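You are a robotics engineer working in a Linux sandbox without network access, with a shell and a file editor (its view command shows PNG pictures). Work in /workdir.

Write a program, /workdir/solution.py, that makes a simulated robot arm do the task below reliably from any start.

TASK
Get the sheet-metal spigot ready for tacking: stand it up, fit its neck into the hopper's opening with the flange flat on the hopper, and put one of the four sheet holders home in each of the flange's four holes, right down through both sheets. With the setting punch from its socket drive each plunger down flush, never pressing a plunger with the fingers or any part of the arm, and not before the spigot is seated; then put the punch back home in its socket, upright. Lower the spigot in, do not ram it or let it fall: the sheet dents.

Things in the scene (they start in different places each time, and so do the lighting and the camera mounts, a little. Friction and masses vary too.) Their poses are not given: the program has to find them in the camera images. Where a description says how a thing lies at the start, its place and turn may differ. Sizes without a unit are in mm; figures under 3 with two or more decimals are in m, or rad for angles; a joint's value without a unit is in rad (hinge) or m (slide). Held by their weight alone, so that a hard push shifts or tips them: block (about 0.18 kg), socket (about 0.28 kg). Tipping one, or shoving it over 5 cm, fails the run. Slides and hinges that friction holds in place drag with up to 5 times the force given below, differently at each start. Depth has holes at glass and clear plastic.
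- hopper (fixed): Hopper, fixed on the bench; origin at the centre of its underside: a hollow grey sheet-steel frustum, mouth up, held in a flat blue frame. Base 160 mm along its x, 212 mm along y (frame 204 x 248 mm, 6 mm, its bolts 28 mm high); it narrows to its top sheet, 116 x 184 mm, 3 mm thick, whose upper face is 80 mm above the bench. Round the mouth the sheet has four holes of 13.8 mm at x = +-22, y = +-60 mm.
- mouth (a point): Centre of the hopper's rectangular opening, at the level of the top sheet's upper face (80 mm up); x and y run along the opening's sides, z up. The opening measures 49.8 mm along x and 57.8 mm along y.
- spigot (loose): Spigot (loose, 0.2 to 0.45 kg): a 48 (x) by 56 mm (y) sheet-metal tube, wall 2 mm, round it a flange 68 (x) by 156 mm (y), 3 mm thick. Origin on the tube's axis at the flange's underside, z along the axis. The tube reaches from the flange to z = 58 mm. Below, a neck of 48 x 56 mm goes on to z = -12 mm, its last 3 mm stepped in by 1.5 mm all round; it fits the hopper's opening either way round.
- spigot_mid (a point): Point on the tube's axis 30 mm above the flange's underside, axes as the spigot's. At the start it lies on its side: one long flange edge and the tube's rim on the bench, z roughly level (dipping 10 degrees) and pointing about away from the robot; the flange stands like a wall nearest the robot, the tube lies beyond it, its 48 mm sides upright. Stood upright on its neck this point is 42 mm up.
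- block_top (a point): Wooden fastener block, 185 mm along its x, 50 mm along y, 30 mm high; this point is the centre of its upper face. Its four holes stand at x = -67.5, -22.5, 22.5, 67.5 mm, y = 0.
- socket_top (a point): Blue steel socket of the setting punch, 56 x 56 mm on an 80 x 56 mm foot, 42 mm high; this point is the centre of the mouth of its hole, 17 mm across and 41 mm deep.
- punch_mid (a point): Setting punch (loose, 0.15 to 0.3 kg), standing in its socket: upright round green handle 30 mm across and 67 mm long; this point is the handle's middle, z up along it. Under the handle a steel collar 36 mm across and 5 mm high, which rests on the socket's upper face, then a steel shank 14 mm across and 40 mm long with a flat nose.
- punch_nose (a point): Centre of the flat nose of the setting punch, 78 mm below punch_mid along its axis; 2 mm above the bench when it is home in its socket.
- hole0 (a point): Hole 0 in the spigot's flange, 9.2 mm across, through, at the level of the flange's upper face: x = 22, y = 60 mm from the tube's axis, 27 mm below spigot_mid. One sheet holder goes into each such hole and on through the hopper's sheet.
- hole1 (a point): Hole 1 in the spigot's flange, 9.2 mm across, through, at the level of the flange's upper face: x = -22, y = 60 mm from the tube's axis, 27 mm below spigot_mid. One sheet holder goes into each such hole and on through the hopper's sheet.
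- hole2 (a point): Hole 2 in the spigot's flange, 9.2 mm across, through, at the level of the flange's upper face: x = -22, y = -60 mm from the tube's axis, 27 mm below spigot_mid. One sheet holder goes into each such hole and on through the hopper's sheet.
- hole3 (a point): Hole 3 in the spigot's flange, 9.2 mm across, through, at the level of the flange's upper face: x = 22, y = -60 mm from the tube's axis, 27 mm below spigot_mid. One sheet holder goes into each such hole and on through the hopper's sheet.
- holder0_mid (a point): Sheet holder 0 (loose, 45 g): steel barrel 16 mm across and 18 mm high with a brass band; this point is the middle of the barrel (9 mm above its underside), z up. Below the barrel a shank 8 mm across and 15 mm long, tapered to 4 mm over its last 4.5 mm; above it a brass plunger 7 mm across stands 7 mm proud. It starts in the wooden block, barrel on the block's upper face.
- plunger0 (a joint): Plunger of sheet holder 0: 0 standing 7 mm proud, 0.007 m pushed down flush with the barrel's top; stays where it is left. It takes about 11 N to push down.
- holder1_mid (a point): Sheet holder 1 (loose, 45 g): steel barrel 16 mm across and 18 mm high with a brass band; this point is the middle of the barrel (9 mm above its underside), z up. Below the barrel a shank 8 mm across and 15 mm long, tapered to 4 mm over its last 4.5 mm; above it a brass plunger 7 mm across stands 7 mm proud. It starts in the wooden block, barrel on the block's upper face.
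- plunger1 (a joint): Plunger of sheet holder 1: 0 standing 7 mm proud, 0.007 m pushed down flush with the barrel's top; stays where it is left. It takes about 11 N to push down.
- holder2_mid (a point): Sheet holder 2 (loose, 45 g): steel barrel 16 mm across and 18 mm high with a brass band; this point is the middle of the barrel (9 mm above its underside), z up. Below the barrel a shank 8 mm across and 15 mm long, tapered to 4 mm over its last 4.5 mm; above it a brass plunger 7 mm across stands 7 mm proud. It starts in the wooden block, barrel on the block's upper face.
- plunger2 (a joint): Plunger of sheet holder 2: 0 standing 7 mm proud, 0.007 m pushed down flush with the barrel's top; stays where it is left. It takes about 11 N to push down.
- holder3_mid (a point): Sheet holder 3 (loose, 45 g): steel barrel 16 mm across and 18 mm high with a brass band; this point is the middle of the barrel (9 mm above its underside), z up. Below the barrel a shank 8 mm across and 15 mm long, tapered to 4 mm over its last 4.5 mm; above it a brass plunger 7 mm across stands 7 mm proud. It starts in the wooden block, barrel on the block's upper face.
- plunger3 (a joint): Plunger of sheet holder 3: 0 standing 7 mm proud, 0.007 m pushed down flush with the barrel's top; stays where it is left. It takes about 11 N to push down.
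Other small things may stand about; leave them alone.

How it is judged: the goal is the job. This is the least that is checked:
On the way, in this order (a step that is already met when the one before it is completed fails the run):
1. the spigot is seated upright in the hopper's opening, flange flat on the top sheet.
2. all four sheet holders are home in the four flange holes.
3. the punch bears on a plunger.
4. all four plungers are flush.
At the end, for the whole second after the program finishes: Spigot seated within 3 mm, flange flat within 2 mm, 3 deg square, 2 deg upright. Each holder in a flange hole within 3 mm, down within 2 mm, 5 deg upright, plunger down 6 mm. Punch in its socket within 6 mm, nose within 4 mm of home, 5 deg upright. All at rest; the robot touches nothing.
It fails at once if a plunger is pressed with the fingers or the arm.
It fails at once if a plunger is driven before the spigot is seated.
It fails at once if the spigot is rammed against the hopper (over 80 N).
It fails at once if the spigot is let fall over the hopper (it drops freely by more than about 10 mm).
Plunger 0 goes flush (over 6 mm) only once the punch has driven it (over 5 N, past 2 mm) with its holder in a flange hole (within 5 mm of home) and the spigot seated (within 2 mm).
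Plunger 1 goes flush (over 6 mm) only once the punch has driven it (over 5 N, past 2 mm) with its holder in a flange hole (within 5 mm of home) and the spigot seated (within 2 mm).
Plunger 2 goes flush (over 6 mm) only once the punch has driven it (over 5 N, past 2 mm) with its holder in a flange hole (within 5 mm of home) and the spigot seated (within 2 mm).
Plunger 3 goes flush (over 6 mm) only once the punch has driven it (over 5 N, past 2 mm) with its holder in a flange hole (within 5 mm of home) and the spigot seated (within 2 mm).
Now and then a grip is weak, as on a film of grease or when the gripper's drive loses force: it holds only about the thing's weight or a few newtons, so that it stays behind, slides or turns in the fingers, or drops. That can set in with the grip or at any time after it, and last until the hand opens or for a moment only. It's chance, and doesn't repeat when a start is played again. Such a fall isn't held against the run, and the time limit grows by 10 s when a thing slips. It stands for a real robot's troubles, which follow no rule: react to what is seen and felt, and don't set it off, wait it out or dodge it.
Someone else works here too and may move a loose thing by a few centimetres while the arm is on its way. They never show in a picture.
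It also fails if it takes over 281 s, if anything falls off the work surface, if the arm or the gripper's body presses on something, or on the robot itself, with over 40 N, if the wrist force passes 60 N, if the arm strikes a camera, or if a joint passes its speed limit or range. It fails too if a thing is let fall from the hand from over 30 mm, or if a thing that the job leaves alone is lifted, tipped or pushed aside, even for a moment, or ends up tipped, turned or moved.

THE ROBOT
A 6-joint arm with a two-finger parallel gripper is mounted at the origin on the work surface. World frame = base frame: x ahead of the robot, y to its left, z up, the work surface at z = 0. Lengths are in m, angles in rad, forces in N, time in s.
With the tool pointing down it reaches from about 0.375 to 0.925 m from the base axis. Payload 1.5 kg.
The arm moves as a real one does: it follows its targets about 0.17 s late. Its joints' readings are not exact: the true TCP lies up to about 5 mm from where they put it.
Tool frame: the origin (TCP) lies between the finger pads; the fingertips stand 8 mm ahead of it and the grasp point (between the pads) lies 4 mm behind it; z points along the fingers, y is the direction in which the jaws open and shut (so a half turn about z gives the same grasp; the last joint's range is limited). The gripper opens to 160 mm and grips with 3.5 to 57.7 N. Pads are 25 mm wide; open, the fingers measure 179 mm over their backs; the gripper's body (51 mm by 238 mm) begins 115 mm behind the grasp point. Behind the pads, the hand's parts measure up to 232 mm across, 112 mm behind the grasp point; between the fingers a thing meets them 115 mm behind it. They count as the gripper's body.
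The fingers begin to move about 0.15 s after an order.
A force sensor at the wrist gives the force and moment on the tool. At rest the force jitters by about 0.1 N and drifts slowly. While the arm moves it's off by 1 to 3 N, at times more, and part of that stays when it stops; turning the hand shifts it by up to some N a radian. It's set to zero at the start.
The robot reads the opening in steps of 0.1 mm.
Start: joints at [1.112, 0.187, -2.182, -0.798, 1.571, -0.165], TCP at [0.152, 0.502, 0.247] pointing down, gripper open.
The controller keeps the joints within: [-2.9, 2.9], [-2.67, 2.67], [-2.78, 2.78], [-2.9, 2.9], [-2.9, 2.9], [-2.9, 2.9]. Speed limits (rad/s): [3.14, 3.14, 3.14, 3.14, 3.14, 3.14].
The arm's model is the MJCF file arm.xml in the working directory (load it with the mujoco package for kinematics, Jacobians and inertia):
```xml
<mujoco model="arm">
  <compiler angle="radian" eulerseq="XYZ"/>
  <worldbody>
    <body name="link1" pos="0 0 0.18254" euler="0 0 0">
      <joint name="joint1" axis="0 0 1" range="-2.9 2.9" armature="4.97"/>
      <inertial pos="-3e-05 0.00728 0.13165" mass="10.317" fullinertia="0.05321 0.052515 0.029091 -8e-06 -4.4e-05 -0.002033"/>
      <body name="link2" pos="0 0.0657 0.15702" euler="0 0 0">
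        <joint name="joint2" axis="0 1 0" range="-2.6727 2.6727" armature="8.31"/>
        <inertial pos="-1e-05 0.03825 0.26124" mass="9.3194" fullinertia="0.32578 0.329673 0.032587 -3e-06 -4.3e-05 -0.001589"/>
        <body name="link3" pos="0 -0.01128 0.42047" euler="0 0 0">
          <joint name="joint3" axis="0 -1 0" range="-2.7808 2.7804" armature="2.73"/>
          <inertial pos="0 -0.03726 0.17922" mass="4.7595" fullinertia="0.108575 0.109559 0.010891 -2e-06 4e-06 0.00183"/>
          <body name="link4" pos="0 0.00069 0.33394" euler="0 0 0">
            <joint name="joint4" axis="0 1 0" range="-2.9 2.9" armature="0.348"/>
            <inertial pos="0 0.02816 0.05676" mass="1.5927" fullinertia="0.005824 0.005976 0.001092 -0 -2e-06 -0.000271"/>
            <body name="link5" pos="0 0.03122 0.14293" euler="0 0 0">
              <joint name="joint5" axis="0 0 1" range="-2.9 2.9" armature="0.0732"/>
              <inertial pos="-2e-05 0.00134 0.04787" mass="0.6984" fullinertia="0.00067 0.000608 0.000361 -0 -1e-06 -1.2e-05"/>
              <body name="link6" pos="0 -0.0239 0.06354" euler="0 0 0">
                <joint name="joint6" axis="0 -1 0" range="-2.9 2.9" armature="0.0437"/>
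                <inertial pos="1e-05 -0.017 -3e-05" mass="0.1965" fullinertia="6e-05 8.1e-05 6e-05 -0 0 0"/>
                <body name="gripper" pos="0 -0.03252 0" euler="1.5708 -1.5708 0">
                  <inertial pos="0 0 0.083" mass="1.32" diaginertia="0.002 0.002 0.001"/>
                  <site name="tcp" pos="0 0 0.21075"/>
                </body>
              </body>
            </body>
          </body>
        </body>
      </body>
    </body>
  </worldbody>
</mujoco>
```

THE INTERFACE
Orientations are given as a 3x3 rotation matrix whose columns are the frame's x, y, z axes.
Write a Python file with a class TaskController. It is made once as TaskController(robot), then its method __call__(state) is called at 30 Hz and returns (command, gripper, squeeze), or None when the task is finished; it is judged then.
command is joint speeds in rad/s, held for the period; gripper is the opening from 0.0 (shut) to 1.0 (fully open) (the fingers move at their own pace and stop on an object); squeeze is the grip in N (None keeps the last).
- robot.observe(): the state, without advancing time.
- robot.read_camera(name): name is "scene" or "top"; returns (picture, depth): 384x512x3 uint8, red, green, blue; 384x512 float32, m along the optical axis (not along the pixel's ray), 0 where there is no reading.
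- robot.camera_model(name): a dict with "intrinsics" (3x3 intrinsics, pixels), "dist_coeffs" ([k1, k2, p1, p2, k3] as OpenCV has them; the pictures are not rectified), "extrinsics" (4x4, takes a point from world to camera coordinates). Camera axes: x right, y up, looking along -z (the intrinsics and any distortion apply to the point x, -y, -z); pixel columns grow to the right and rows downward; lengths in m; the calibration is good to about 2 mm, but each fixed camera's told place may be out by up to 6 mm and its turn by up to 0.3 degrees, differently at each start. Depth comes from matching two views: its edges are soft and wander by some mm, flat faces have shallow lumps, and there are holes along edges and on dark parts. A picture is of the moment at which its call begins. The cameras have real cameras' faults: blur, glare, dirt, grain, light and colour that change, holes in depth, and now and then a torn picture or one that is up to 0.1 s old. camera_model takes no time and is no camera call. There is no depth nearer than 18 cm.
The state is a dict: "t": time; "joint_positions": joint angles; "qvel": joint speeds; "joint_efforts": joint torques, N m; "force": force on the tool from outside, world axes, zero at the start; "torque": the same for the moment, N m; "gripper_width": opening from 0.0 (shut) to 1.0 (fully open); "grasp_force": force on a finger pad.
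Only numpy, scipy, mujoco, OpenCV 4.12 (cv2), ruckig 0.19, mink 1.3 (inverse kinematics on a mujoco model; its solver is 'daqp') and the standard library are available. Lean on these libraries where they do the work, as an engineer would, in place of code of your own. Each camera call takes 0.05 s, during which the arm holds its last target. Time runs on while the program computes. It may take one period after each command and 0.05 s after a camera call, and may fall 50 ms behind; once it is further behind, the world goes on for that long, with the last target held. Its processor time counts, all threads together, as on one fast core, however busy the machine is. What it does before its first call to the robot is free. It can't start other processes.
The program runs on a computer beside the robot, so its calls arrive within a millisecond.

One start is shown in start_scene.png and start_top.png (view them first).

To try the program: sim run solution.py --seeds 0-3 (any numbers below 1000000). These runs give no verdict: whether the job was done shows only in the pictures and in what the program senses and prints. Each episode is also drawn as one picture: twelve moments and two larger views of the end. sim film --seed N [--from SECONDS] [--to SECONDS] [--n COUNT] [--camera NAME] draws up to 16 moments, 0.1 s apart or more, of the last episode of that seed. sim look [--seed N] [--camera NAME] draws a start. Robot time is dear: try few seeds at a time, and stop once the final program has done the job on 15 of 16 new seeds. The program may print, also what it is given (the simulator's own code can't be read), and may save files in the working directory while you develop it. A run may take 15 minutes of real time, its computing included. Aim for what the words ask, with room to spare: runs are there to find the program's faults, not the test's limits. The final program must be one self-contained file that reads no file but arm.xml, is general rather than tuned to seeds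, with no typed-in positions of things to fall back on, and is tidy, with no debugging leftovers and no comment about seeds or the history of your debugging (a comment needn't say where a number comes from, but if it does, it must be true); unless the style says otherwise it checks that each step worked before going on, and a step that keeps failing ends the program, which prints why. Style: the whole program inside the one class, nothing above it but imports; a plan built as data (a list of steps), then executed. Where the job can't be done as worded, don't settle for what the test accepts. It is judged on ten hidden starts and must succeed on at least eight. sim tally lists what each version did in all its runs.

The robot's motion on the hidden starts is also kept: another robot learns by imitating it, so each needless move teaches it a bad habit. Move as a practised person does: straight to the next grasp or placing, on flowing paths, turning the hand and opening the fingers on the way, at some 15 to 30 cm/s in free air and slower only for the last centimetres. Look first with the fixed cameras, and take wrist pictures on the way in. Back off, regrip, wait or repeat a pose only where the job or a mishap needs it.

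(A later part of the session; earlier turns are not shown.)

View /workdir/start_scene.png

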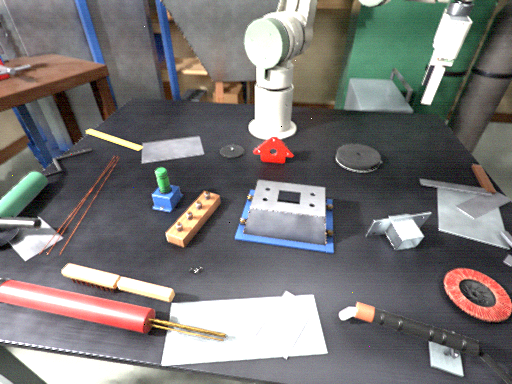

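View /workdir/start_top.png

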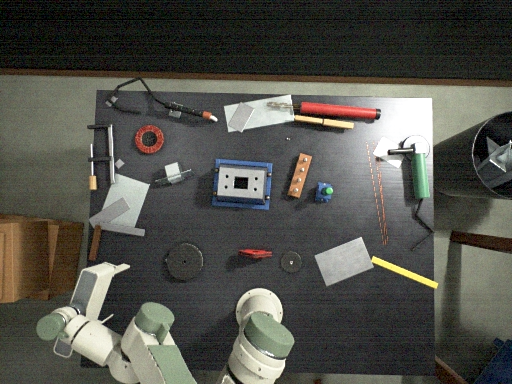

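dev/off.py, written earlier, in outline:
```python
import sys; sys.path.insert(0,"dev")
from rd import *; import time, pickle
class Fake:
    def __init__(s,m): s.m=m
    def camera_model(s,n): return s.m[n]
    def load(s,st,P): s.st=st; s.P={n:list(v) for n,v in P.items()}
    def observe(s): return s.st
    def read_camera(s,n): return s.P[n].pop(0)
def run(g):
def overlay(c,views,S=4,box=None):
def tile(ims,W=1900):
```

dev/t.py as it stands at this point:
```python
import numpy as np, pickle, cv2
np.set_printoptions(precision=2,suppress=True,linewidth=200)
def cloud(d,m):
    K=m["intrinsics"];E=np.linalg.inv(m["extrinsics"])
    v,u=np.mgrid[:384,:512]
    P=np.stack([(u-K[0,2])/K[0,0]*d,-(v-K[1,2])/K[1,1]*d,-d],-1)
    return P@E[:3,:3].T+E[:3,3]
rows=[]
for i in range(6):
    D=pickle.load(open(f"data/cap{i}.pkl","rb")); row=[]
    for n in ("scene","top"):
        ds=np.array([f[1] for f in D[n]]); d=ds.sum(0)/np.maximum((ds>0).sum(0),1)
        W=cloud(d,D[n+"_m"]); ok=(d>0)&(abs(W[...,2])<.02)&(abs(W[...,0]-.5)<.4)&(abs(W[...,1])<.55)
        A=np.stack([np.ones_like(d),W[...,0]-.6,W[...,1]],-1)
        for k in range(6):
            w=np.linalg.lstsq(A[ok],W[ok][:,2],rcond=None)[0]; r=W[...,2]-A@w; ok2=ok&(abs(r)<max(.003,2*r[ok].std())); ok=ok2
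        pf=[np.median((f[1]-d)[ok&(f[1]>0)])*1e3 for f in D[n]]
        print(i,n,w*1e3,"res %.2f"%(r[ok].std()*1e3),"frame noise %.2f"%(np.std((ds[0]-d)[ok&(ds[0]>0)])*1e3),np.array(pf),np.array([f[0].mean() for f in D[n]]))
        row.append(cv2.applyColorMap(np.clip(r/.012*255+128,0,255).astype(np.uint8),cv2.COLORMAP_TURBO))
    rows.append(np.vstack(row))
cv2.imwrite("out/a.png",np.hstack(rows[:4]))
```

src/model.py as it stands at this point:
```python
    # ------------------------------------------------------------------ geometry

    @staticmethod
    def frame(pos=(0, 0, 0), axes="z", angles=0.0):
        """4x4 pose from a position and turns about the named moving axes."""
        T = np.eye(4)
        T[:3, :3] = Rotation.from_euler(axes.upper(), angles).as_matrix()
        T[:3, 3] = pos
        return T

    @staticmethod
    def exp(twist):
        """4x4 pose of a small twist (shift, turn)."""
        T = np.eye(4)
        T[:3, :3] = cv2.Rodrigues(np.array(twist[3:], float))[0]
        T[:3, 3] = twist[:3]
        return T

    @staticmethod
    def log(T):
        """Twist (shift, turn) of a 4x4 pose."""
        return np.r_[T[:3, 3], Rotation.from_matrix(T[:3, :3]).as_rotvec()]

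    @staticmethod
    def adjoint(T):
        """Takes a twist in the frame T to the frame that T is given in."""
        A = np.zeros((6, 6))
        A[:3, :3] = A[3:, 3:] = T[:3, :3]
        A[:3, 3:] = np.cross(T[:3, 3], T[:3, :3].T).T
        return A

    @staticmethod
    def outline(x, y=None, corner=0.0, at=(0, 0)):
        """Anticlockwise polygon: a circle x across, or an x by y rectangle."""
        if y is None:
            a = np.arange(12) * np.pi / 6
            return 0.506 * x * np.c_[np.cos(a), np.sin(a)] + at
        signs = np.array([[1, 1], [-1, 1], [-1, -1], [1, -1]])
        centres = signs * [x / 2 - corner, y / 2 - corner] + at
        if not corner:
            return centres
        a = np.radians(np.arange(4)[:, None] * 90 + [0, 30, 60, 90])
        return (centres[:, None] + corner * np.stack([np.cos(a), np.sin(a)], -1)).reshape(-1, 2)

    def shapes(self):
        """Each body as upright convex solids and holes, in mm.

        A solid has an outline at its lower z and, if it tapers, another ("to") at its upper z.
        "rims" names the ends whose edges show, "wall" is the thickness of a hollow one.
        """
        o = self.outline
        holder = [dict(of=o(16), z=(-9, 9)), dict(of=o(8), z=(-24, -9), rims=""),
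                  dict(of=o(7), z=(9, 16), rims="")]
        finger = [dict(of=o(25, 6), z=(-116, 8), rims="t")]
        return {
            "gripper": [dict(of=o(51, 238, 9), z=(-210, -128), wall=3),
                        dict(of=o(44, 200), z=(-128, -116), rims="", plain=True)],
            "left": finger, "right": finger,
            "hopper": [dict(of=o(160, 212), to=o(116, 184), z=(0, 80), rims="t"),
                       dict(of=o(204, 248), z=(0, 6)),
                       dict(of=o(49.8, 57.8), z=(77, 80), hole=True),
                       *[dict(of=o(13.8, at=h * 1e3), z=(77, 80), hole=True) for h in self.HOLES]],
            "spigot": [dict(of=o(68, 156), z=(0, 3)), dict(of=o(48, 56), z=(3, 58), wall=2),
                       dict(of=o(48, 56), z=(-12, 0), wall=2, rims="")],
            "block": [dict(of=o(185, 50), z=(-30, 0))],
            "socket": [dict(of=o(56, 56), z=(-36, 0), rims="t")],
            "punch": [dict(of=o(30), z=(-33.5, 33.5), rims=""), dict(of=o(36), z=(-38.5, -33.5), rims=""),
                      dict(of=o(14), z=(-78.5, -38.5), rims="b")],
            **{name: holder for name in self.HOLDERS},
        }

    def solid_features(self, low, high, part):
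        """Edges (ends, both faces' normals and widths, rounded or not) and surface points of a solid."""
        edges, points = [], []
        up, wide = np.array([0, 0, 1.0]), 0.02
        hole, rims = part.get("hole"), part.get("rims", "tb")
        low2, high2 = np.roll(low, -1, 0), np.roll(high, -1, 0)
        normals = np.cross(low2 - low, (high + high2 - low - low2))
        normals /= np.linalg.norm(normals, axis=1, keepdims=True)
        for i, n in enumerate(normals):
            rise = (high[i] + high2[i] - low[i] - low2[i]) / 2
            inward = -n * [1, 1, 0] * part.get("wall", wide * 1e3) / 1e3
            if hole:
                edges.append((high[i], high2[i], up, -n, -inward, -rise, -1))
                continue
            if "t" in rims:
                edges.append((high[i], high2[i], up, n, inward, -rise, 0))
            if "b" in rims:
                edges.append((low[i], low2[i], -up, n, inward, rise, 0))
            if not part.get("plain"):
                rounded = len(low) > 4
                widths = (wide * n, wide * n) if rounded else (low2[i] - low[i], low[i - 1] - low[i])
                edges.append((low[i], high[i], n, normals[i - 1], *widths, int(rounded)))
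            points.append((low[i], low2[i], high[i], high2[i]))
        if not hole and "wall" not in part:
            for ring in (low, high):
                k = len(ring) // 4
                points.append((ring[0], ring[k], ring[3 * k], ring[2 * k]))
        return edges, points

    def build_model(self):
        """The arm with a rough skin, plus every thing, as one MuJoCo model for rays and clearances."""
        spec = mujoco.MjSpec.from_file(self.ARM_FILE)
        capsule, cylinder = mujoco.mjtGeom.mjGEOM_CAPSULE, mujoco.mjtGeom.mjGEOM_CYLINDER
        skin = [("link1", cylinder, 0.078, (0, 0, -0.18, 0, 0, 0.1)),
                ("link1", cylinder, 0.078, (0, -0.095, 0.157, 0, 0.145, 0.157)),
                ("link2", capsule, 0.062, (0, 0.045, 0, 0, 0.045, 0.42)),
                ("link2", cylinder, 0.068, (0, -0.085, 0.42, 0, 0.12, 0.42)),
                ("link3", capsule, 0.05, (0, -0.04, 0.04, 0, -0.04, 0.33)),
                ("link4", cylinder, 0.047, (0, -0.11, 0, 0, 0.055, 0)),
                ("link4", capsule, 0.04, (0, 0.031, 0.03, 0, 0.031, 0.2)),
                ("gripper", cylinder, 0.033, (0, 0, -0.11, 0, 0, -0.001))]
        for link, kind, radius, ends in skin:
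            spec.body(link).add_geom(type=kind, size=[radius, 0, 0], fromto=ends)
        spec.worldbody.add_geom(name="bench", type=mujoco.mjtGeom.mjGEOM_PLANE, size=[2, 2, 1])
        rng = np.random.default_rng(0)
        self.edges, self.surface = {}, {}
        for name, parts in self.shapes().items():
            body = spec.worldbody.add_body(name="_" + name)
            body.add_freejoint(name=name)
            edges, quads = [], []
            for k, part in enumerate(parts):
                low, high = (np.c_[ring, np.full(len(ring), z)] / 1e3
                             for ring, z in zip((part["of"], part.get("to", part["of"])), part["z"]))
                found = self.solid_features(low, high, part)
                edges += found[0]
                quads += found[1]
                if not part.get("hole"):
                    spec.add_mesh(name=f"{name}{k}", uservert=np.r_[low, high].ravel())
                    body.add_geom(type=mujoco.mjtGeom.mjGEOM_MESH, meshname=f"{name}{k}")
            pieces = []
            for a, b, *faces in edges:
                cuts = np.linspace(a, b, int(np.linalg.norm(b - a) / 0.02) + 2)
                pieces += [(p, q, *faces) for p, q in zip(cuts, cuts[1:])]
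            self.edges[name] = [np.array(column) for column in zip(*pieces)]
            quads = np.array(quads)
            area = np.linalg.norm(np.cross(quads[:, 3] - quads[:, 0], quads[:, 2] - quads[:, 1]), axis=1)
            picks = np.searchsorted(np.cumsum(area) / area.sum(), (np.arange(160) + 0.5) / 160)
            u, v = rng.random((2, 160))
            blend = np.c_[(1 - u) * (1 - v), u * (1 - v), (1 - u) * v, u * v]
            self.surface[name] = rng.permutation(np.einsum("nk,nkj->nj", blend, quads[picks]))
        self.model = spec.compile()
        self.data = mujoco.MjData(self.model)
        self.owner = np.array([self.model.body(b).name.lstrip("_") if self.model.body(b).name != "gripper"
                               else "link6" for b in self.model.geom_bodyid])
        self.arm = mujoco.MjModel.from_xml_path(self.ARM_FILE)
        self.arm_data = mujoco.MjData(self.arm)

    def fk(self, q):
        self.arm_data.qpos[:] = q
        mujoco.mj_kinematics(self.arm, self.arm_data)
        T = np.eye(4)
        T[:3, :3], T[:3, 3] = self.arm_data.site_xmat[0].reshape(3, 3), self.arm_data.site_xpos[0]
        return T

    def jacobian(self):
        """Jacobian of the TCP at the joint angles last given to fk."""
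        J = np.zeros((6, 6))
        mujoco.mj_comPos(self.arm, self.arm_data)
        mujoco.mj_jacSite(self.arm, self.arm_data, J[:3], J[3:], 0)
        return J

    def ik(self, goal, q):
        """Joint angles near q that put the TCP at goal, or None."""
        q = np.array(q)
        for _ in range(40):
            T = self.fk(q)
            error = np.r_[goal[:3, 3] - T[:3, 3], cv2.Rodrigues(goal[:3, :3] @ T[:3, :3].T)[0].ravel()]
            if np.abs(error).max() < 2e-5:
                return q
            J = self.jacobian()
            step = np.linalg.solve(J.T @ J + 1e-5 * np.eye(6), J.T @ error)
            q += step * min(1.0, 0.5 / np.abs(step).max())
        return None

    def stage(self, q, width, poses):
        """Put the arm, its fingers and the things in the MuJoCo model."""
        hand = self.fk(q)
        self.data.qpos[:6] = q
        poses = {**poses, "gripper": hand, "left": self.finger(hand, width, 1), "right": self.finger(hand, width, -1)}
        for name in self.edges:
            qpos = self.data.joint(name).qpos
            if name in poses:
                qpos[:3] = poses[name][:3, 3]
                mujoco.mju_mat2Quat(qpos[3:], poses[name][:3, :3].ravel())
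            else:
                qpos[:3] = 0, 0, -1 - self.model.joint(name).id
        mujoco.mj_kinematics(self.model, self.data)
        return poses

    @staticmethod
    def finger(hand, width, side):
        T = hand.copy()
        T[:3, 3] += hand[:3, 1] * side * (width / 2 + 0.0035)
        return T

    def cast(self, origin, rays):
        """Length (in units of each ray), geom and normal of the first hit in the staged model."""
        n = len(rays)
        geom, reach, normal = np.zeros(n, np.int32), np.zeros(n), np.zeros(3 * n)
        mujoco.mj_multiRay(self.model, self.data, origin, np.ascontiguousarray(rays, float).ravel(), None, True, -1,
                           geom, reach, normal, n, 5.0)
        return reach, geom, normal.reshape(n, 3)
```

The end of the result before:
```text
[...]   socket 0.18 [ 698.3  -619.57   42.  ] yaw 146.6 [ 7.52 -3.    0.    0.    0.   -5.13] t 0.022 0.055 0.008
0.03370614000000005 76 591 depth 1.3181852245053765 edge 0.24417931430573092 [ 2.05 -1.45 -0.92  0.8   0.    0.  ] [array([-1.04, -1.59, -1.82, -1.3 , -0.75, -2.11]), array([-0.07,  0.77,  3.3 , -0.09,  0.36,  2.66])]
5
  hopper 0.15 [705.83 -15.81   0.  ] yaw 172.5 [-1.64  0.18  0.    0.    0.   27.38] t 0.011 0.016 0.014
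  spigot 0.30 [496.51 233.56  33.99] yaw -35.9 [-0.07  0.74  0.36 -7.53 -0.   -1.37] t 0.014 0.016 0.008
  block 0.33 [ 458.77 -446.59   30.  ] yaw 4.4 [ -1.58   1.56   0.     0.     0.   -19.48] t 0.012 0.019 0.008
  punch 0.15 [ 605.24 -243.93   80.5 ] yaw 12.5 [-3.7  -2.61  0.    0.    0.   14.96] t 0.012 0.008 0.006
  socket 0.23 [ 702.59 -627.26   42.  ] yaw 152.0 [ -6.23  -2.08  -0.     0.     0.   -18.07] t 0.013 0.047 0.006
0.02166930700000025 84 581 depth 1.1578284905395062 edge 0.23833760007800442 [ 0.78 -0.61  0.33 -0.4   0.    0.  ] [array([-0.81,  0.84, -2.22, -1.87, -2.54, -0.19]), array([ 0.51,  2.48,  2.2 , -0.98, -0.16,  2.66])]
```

```bash
cd /workdir && python - <<'E'
s=open("dev/off.py").read()
s=s.replace('''        sc,P=run''','''        if n=="socket": pts=pts[np.linalg.norm(pts[:,:2]-c.pose("punch")[:2,3],axis=1)<.02]
        sc,P=run''')
open("dev/off.py","w").write(s)
s=open("src/model.py").read()
s=s.replace("dict(of=o(204, 248), z=(0, 6)),","dict(of=o(204, 248), z=(0, 6), flat=True),").replace("                quads += found[1]\n","                quads += [] if part.get(\"flat\") else found[1]\n")
open("src/model.py","w").write(s)
E
OMP_NUM_THREADS=1 python dev/off.py | grep -v -e spigot -e block
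```

View /workdir/out/a.png

```text
0
  hopper 0.28 [564.24  67.48   0.  ] yaw -16.9 [ -1.46   1.8    0.     0.     0.   -13.19] t 0.012 0.014 0.012
  punch 0.18 [ 506.31 -123.73   80.5 ] yaw -8.9 [2.65 1.39 0.   0.   0.   0.81] t 0.012 0.008 0.006
  socket 0.10 [ 499.69 -121.69   42.  ] yaw -103.8 [ 1.36 -0.87  0.    0.    0.   22.28] t 0.012 0.006 0.006
0.01950010499999999 74 570 depth 1.5455685461881439 edge 0.20218215021962238 [ 0.35 -0.57  2.17  2.27  0.    0.  ] [array([ 0.82, -4.56, -0.75, -3.64,  2.15, -3.79]), array([ 0.73, -2.4 , -1.81, -0.64, -1.01,  0.15])]
1
  hopper 0.23 [660.01  19.69   0.  ] yaw 15.4 [ 0.35  0.91  0.    0.    0.   26.24] t 0.016 0.021 0.022
  punch 0.28 [ 595.16 -333.1    80.5 ] yaw -49.1 [-0.84 -2.37  0.    0.    0.    3.18] t 0.022 0.015 0.013
  socket 0.18 [ 598.01 -331.82   42.  ] yaw 64.8 [-2.39  0.5   0.    0.    0.   13.5 ] t 0.023 0.012 0.013
0.03925943700000001 89 569 depth 1.205761556087191 edge 0.3474275514459409 [-0.56 -0.34 -0.88 -0.33  0.    0.  ] [array([ 1.88,  2.96, -0.85,  2.3 ,  1.12, -2.76]), array([ 2.61,  2.28,  1.2 ,  0.79, -4.79, -0.02])]
2
  hopper 0.30 [614.56 -33.01   0.  ] yaw -14.1 [-1.08  0.01  0.    0.    0.   -0.09] t 0.014 0.023 0.020
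  punch 0.20 [ 566.   -231.65   80.5 ] yaw 93.4 [ 1.92 -0.72  0.    0.    0.   -1.86] t 0.017 0.012 0.010
  socket 0.15 [ 561.28 -233.84   42.  ] yaw 155.9 [-3.   -0.55  0.    0.    0.    0.99] t 0.018 0.010 0.011
0.031736039000000105 66 539 depth 1.3961261112758485 edge 0.24431338972793748 [ 0.01  0.56 -0.09 -2.01  0.    0.  ] [array([-0.42,  0.16,  4.23,  1.44,  3.99, -3.1 ]), array([-1.26, -1.77,  0.82, -3.28, -0.46, -0.93])]
3
  hopper 0.25 [460.26  57.28   0.  ] yaw 3.0 [ -0.47   1.89   0.     0.     0.   -13.67] t 0.017 0.022 0.013
  punch 0.16 [ 443.83 -151.76   80.5 ] yaw -0.0 [ 2.2   0.42  0.    0.    0.   -2.11] t 0.011 0.007 0.006
  socket -0.04 [ 449.44 -151.13   42.  ] yaw 110.0 [  2.28   0.65  -0.     0.     0.   -44.81] t 0.011 0.006 0.006
0.019703564000000062 78 560 depth 1.302386785254135 edge 0.23258641052903 [ 0.26  0.2  -0.24 -0.26  0.    0.  ] [array([-1.53, -0.07, -0.85,  1.56, -1.63,  1.05]), array([-0.83, -0.45, -1.01, -0.21,  2.73,  0.95])]
4
  hopper 0.27 [694.09  90.22   0.  ] yaw 165.5 [ 0.86 -0.42  0.    0.    0.    3.87] t 0.011 0.014 0.013
  punch 0.24 [ 604.01 -236.27   80.5 ] yaw -108.9 [ 2.2  -3.63  0.    0.    0.    4.98] t 0.012 0.008 0.006
  socket 0.11 [ 609.96 -232.79   42.  ] yaw 175.5 [-1.45  3.34  0.    0.    0.    7.87] t 0.013 0.006 0.006
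0.02019300200000007 73 592 depth 1.22155033480883 edge 0.21735803563963668 [ 2.   -1.45 -1.32  0.8   0.    0.  ] [array([-0.91, -1.18, -2.79, -1.24, -1.23, -2.48]), array([-0.48,  0.04,  3.37, -0.17,  0.37,  2.35])]
5
  hopper 0.26 [705.8  -16.13   0.  ] yaw -7.5 [1.7  1.11 0.   0.   0.   3.53] t 0.011 0.013 0.013
  punch 0.15 [ 605.24 -243.93   80.5 ] yaw 12.5 [-3.7  -2.61  0.    0.    0.   14.96] t 0.012 0.007 0.006
  socket -0.02 [ 604.78 -246.12   42.  ] yaw -39.1 [  4.98   3.81  -0.     0.     0.   -12.49] t 0.012 0.005 0.006
0.020029183000000117 83 581 depth 1.0881430680604256 edge 0.23706391622971465 [ 1.04 -0.55  0.95 -0.49  0.    0.  ] [array([-0.52,  1.64, -2.59, -1.92, -3.13, -0.7 ]), array([ 0.02,  1.46,  2.19, -1.1 , -0.12,  2.78])]
```

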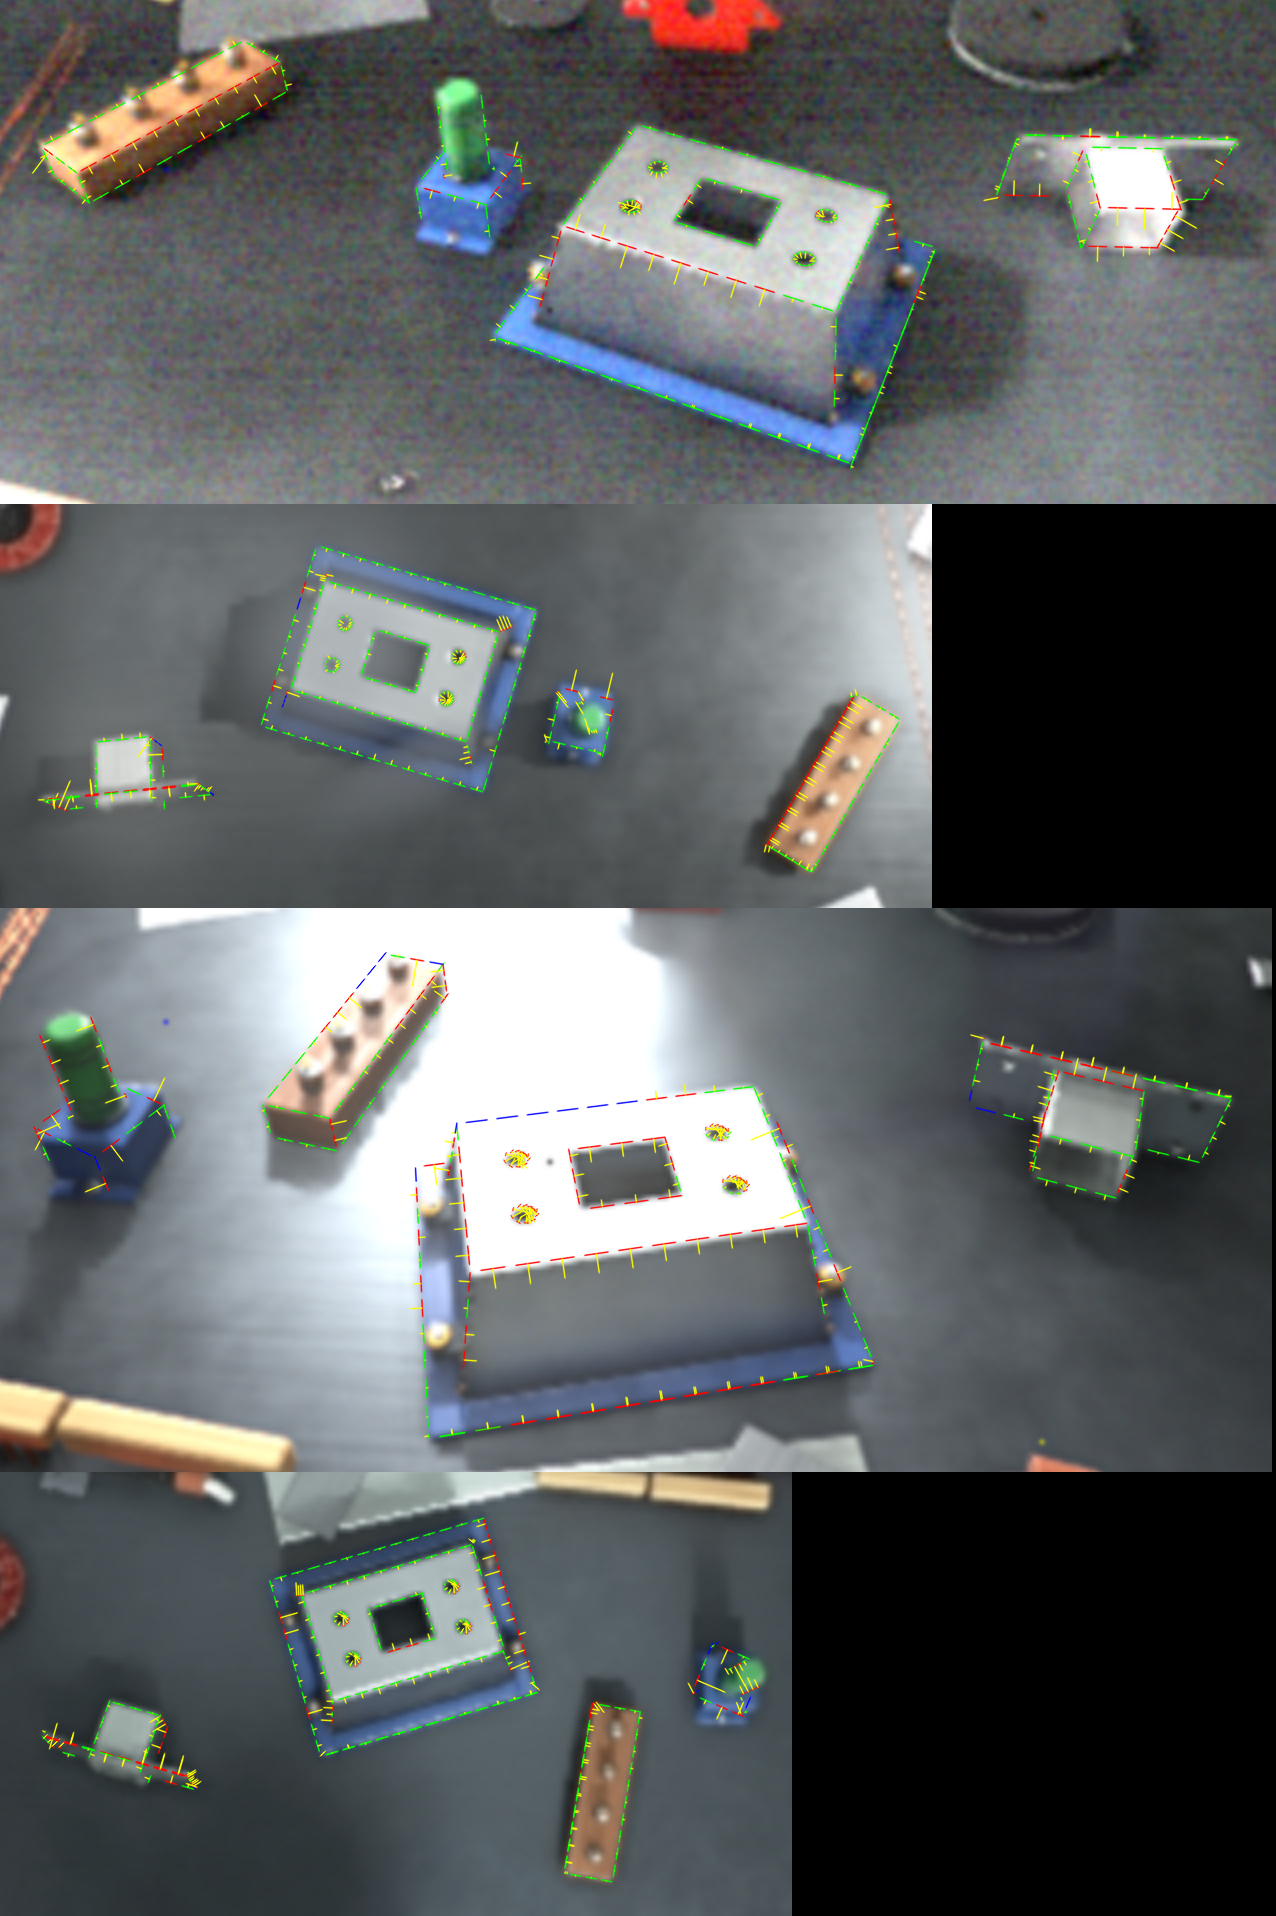

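```bash
cd /workdir && cat > dev/t.py <<'E'
import sys; sys.path.insert(0,"dev")
from off import *
ims=[]
for i in range(6):
    D=pickle.load(open(f"data/cap{i}.pkl","rb")); c=TC(); c.robot=Fake({n:D[n+"_m"] for n in TC.CAMERAS}); c.robot.load(D["s"],{n:D[n] for n in TC.CAMERAS})
    c.build_model(); c.start_belief(); c.q=D["s"]["joint_positions"]
    views=[c.snap(n,3) for n in c.CAMERAS]; survey(c,views,False)
    if i in (2,3,4):
      for n,o,s in (("scene","punch",64),("top","punch",40),("scene","block",64),("scene","spigot",80)):
        p=c.project(n,c.pose(o)[:3,3]-[0,0,.02*(o=="punch")])[0]
        im=np.mean([f[0] for f in D[n]],0).astype(np.uint8)[...,::-1].copy()
        ims.append(cv2.resize(cv2.getRectSubPix(im,(s,s),tuple(np.round(p))),(470,470),interpolation=cv2.INTER_LANCZOS4))
cv2.imwrite("out/a.png",tile(ims))
for g in (1,1.5,2.2):
  out=[]
  for i in range(6):
    D=pickle.load(open(f"data/cap{i}.pkl","rb")); c=TC(); c.robot=Fake({n:D[n+"_m"] for n in TC.CAMERAS}); c.robot.load(D["s"],{n:[((255*(a/255)**g).astype(np.float32),b) for a,b in D[n]] for n in TC.CAMERAS})
    c.build_model(); c.start_belief(); c.q=D["s"]["joint_positions"]
    views=[c.snap(n,3) for n in c.CAMERAS]; survey(c,views,False)
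    d=c.debug;k=d["count"]; row=[]
    for v,e in zip(views,d["edges"]):
        n=len(e["H"]); er=d["error"][k:k+n]; tr=d["trust"][k:k+n]; res=d["residual"][k:k+n];k+=n
        L=[cv2.remap(v["picture"],(e["pixel"]+e["across"]*(res+s)[:,None]).astype(np.float32)[None],None,1)[0].mean(1) for s in (-1.5,1.5)]
        ok=(tr>.5)&(e["sigma"]<.45); b=er*np.sign(L[0]-L[1]); sat=np.maximum(*L)>235
        row+=[np.median(abs(er[ok])),np.median(b[ok&~sat]),np.median(b[ok&sat]) if (ok&sat).any() else 0]
    out.append(row)
  print(g);print(np.array(out))
E
OMP_NUM_THREADS=1 python dev/t.py
```

View /workdir/out/a.png

```text
1
[[ 0.25  0.08  0.43  0.12 -0.08  0.  ]
 [ 0.35  0.    0.5   0.13 -0.03  0.  ]
 [ 0.21  0.1   0.    0.08  0.01 -0.93]
 [ 0.22  0.16  0.09  0.13 -0.02  0.  ]
 [ 0.18  0.07  0.26  0.16 -0.06  0.  ]
 [ 0.24  0.05  0.38  0.12  0.01 -0.08]]
1.5
[[ 0.22  0.06  0.31  0.13 -0.11  0.  ]
 [ 0.33  0.04  0.45  0.12 -0.04  0.  ]
 [ 0.2   0.04  0.66  0.07 -0.   -1.09]
 [ 0.17  0.09  0.05  0.12 -0.05  0.  ]
 [ 0.16  0.05  0.18  0.15 -0.09  0.  ]
 [ 0.21 -0.    0.27  0.13 -0.01  0.  ]]
2.2
[[ 0.21  0.04  0.36  0.17 -0.14  0.  ]
 [ 0.35 -0.07  0.45  0.14 -0.06  0.  ]
 [ 0.21  0.03  0.82  0.11 -0.04 -1.24]
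 [ 0.17  0.06 -0.02  0.14 -0.08  0.  ]
 [ 0.18  0.02  0.21  0.14 -0.11  0.  ]
 [ 0.21 -0.03  0.22  0.11 -0.05  0.04]]
```

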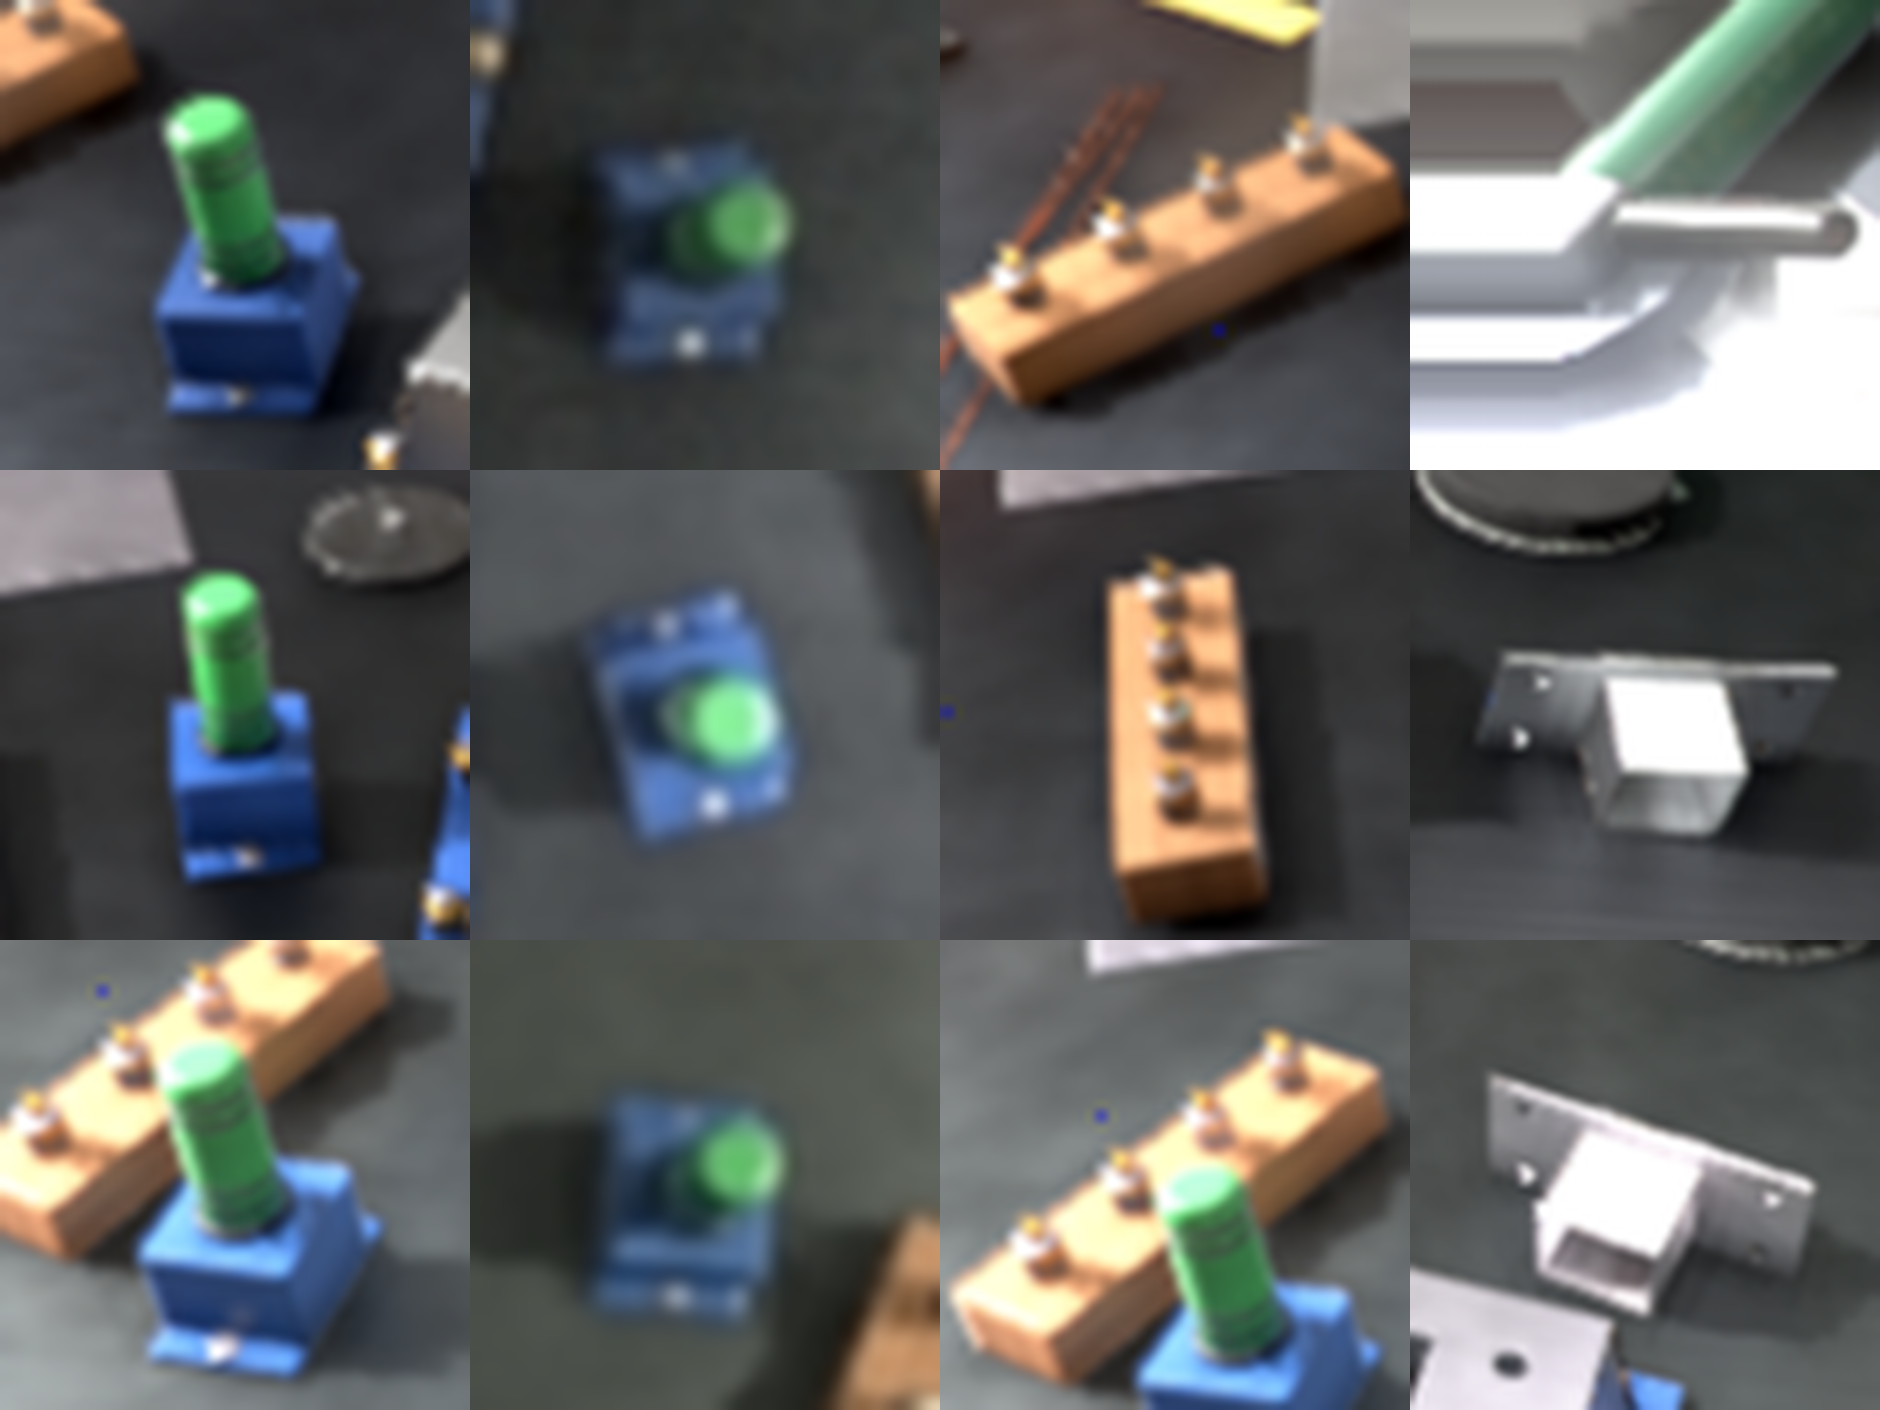

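```bash
cd /workdir && cat > dev/t.py <<'E'
import sys; sys.path.insert(0,"dev")
from off import *
ims=[]
for i in range(6):
    D=pickle.load(open(f"data/cap{i}.pkl","rb")); c=TC(); c.robot=Fake({n:D[n+"_m"] for n in TC.CAMERAS}); c.robot.load(D["s"],{n:D[n] for n in TC.CAMERAS})
    c.build_model(); c.start_belief(); c.q=D["s"]["joint_positions"]
    views=[c.snap(n,3) for n in c.CAMERAS]; survey(c,views,i==2)
    pts=c.foreground(views,[])
    if i in (1,2):
      for v in views:
        im=v["picture"][...,::-1].astype(np.uint8).copy(); im[v["free"]>0]=(255,0,255); ims.append(cv2.resize(im,None,fx=1.8,fy=1.8))
cv2.imwrite("out/a.png",tile(ims))
E
OMP_NUM_THREADS=1 python dev/t.py
```

View /workdir/out/a.png

```text
  hopper 0.30 [614.56 -33.01   0.  ] yaw -14.1 [-1.08  0.01  0.    0.    0.   -0.09] t 0.010 0.013 0.011
  spigot 0.23 [ 693.78 -637.68   33.99] yaw -80.7 [-0.29  2.01  1.59 23.74  0.    4.32] t 0.010 0.016 0.006
  block 0.31 [ 453.93 -432.4    30.  ] yaw -36.9 [ 2.68 -0.86  0.    0.    0.    2.77] t 0.011 0.018 0.006
  punch 0.20 [ 566.   -231.65   80.5 ] yaw 93.4 [ 1.92 -0.72  0.    0.    0.   -1.86] t 0.011 0.007 0.005
  socket 0.15 [ 561.28 -233.84   42.  ] yaw 155.9 [-3.   -0.55  0.    0.    0.    0.99] t 0.012 0.005 0.005
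```

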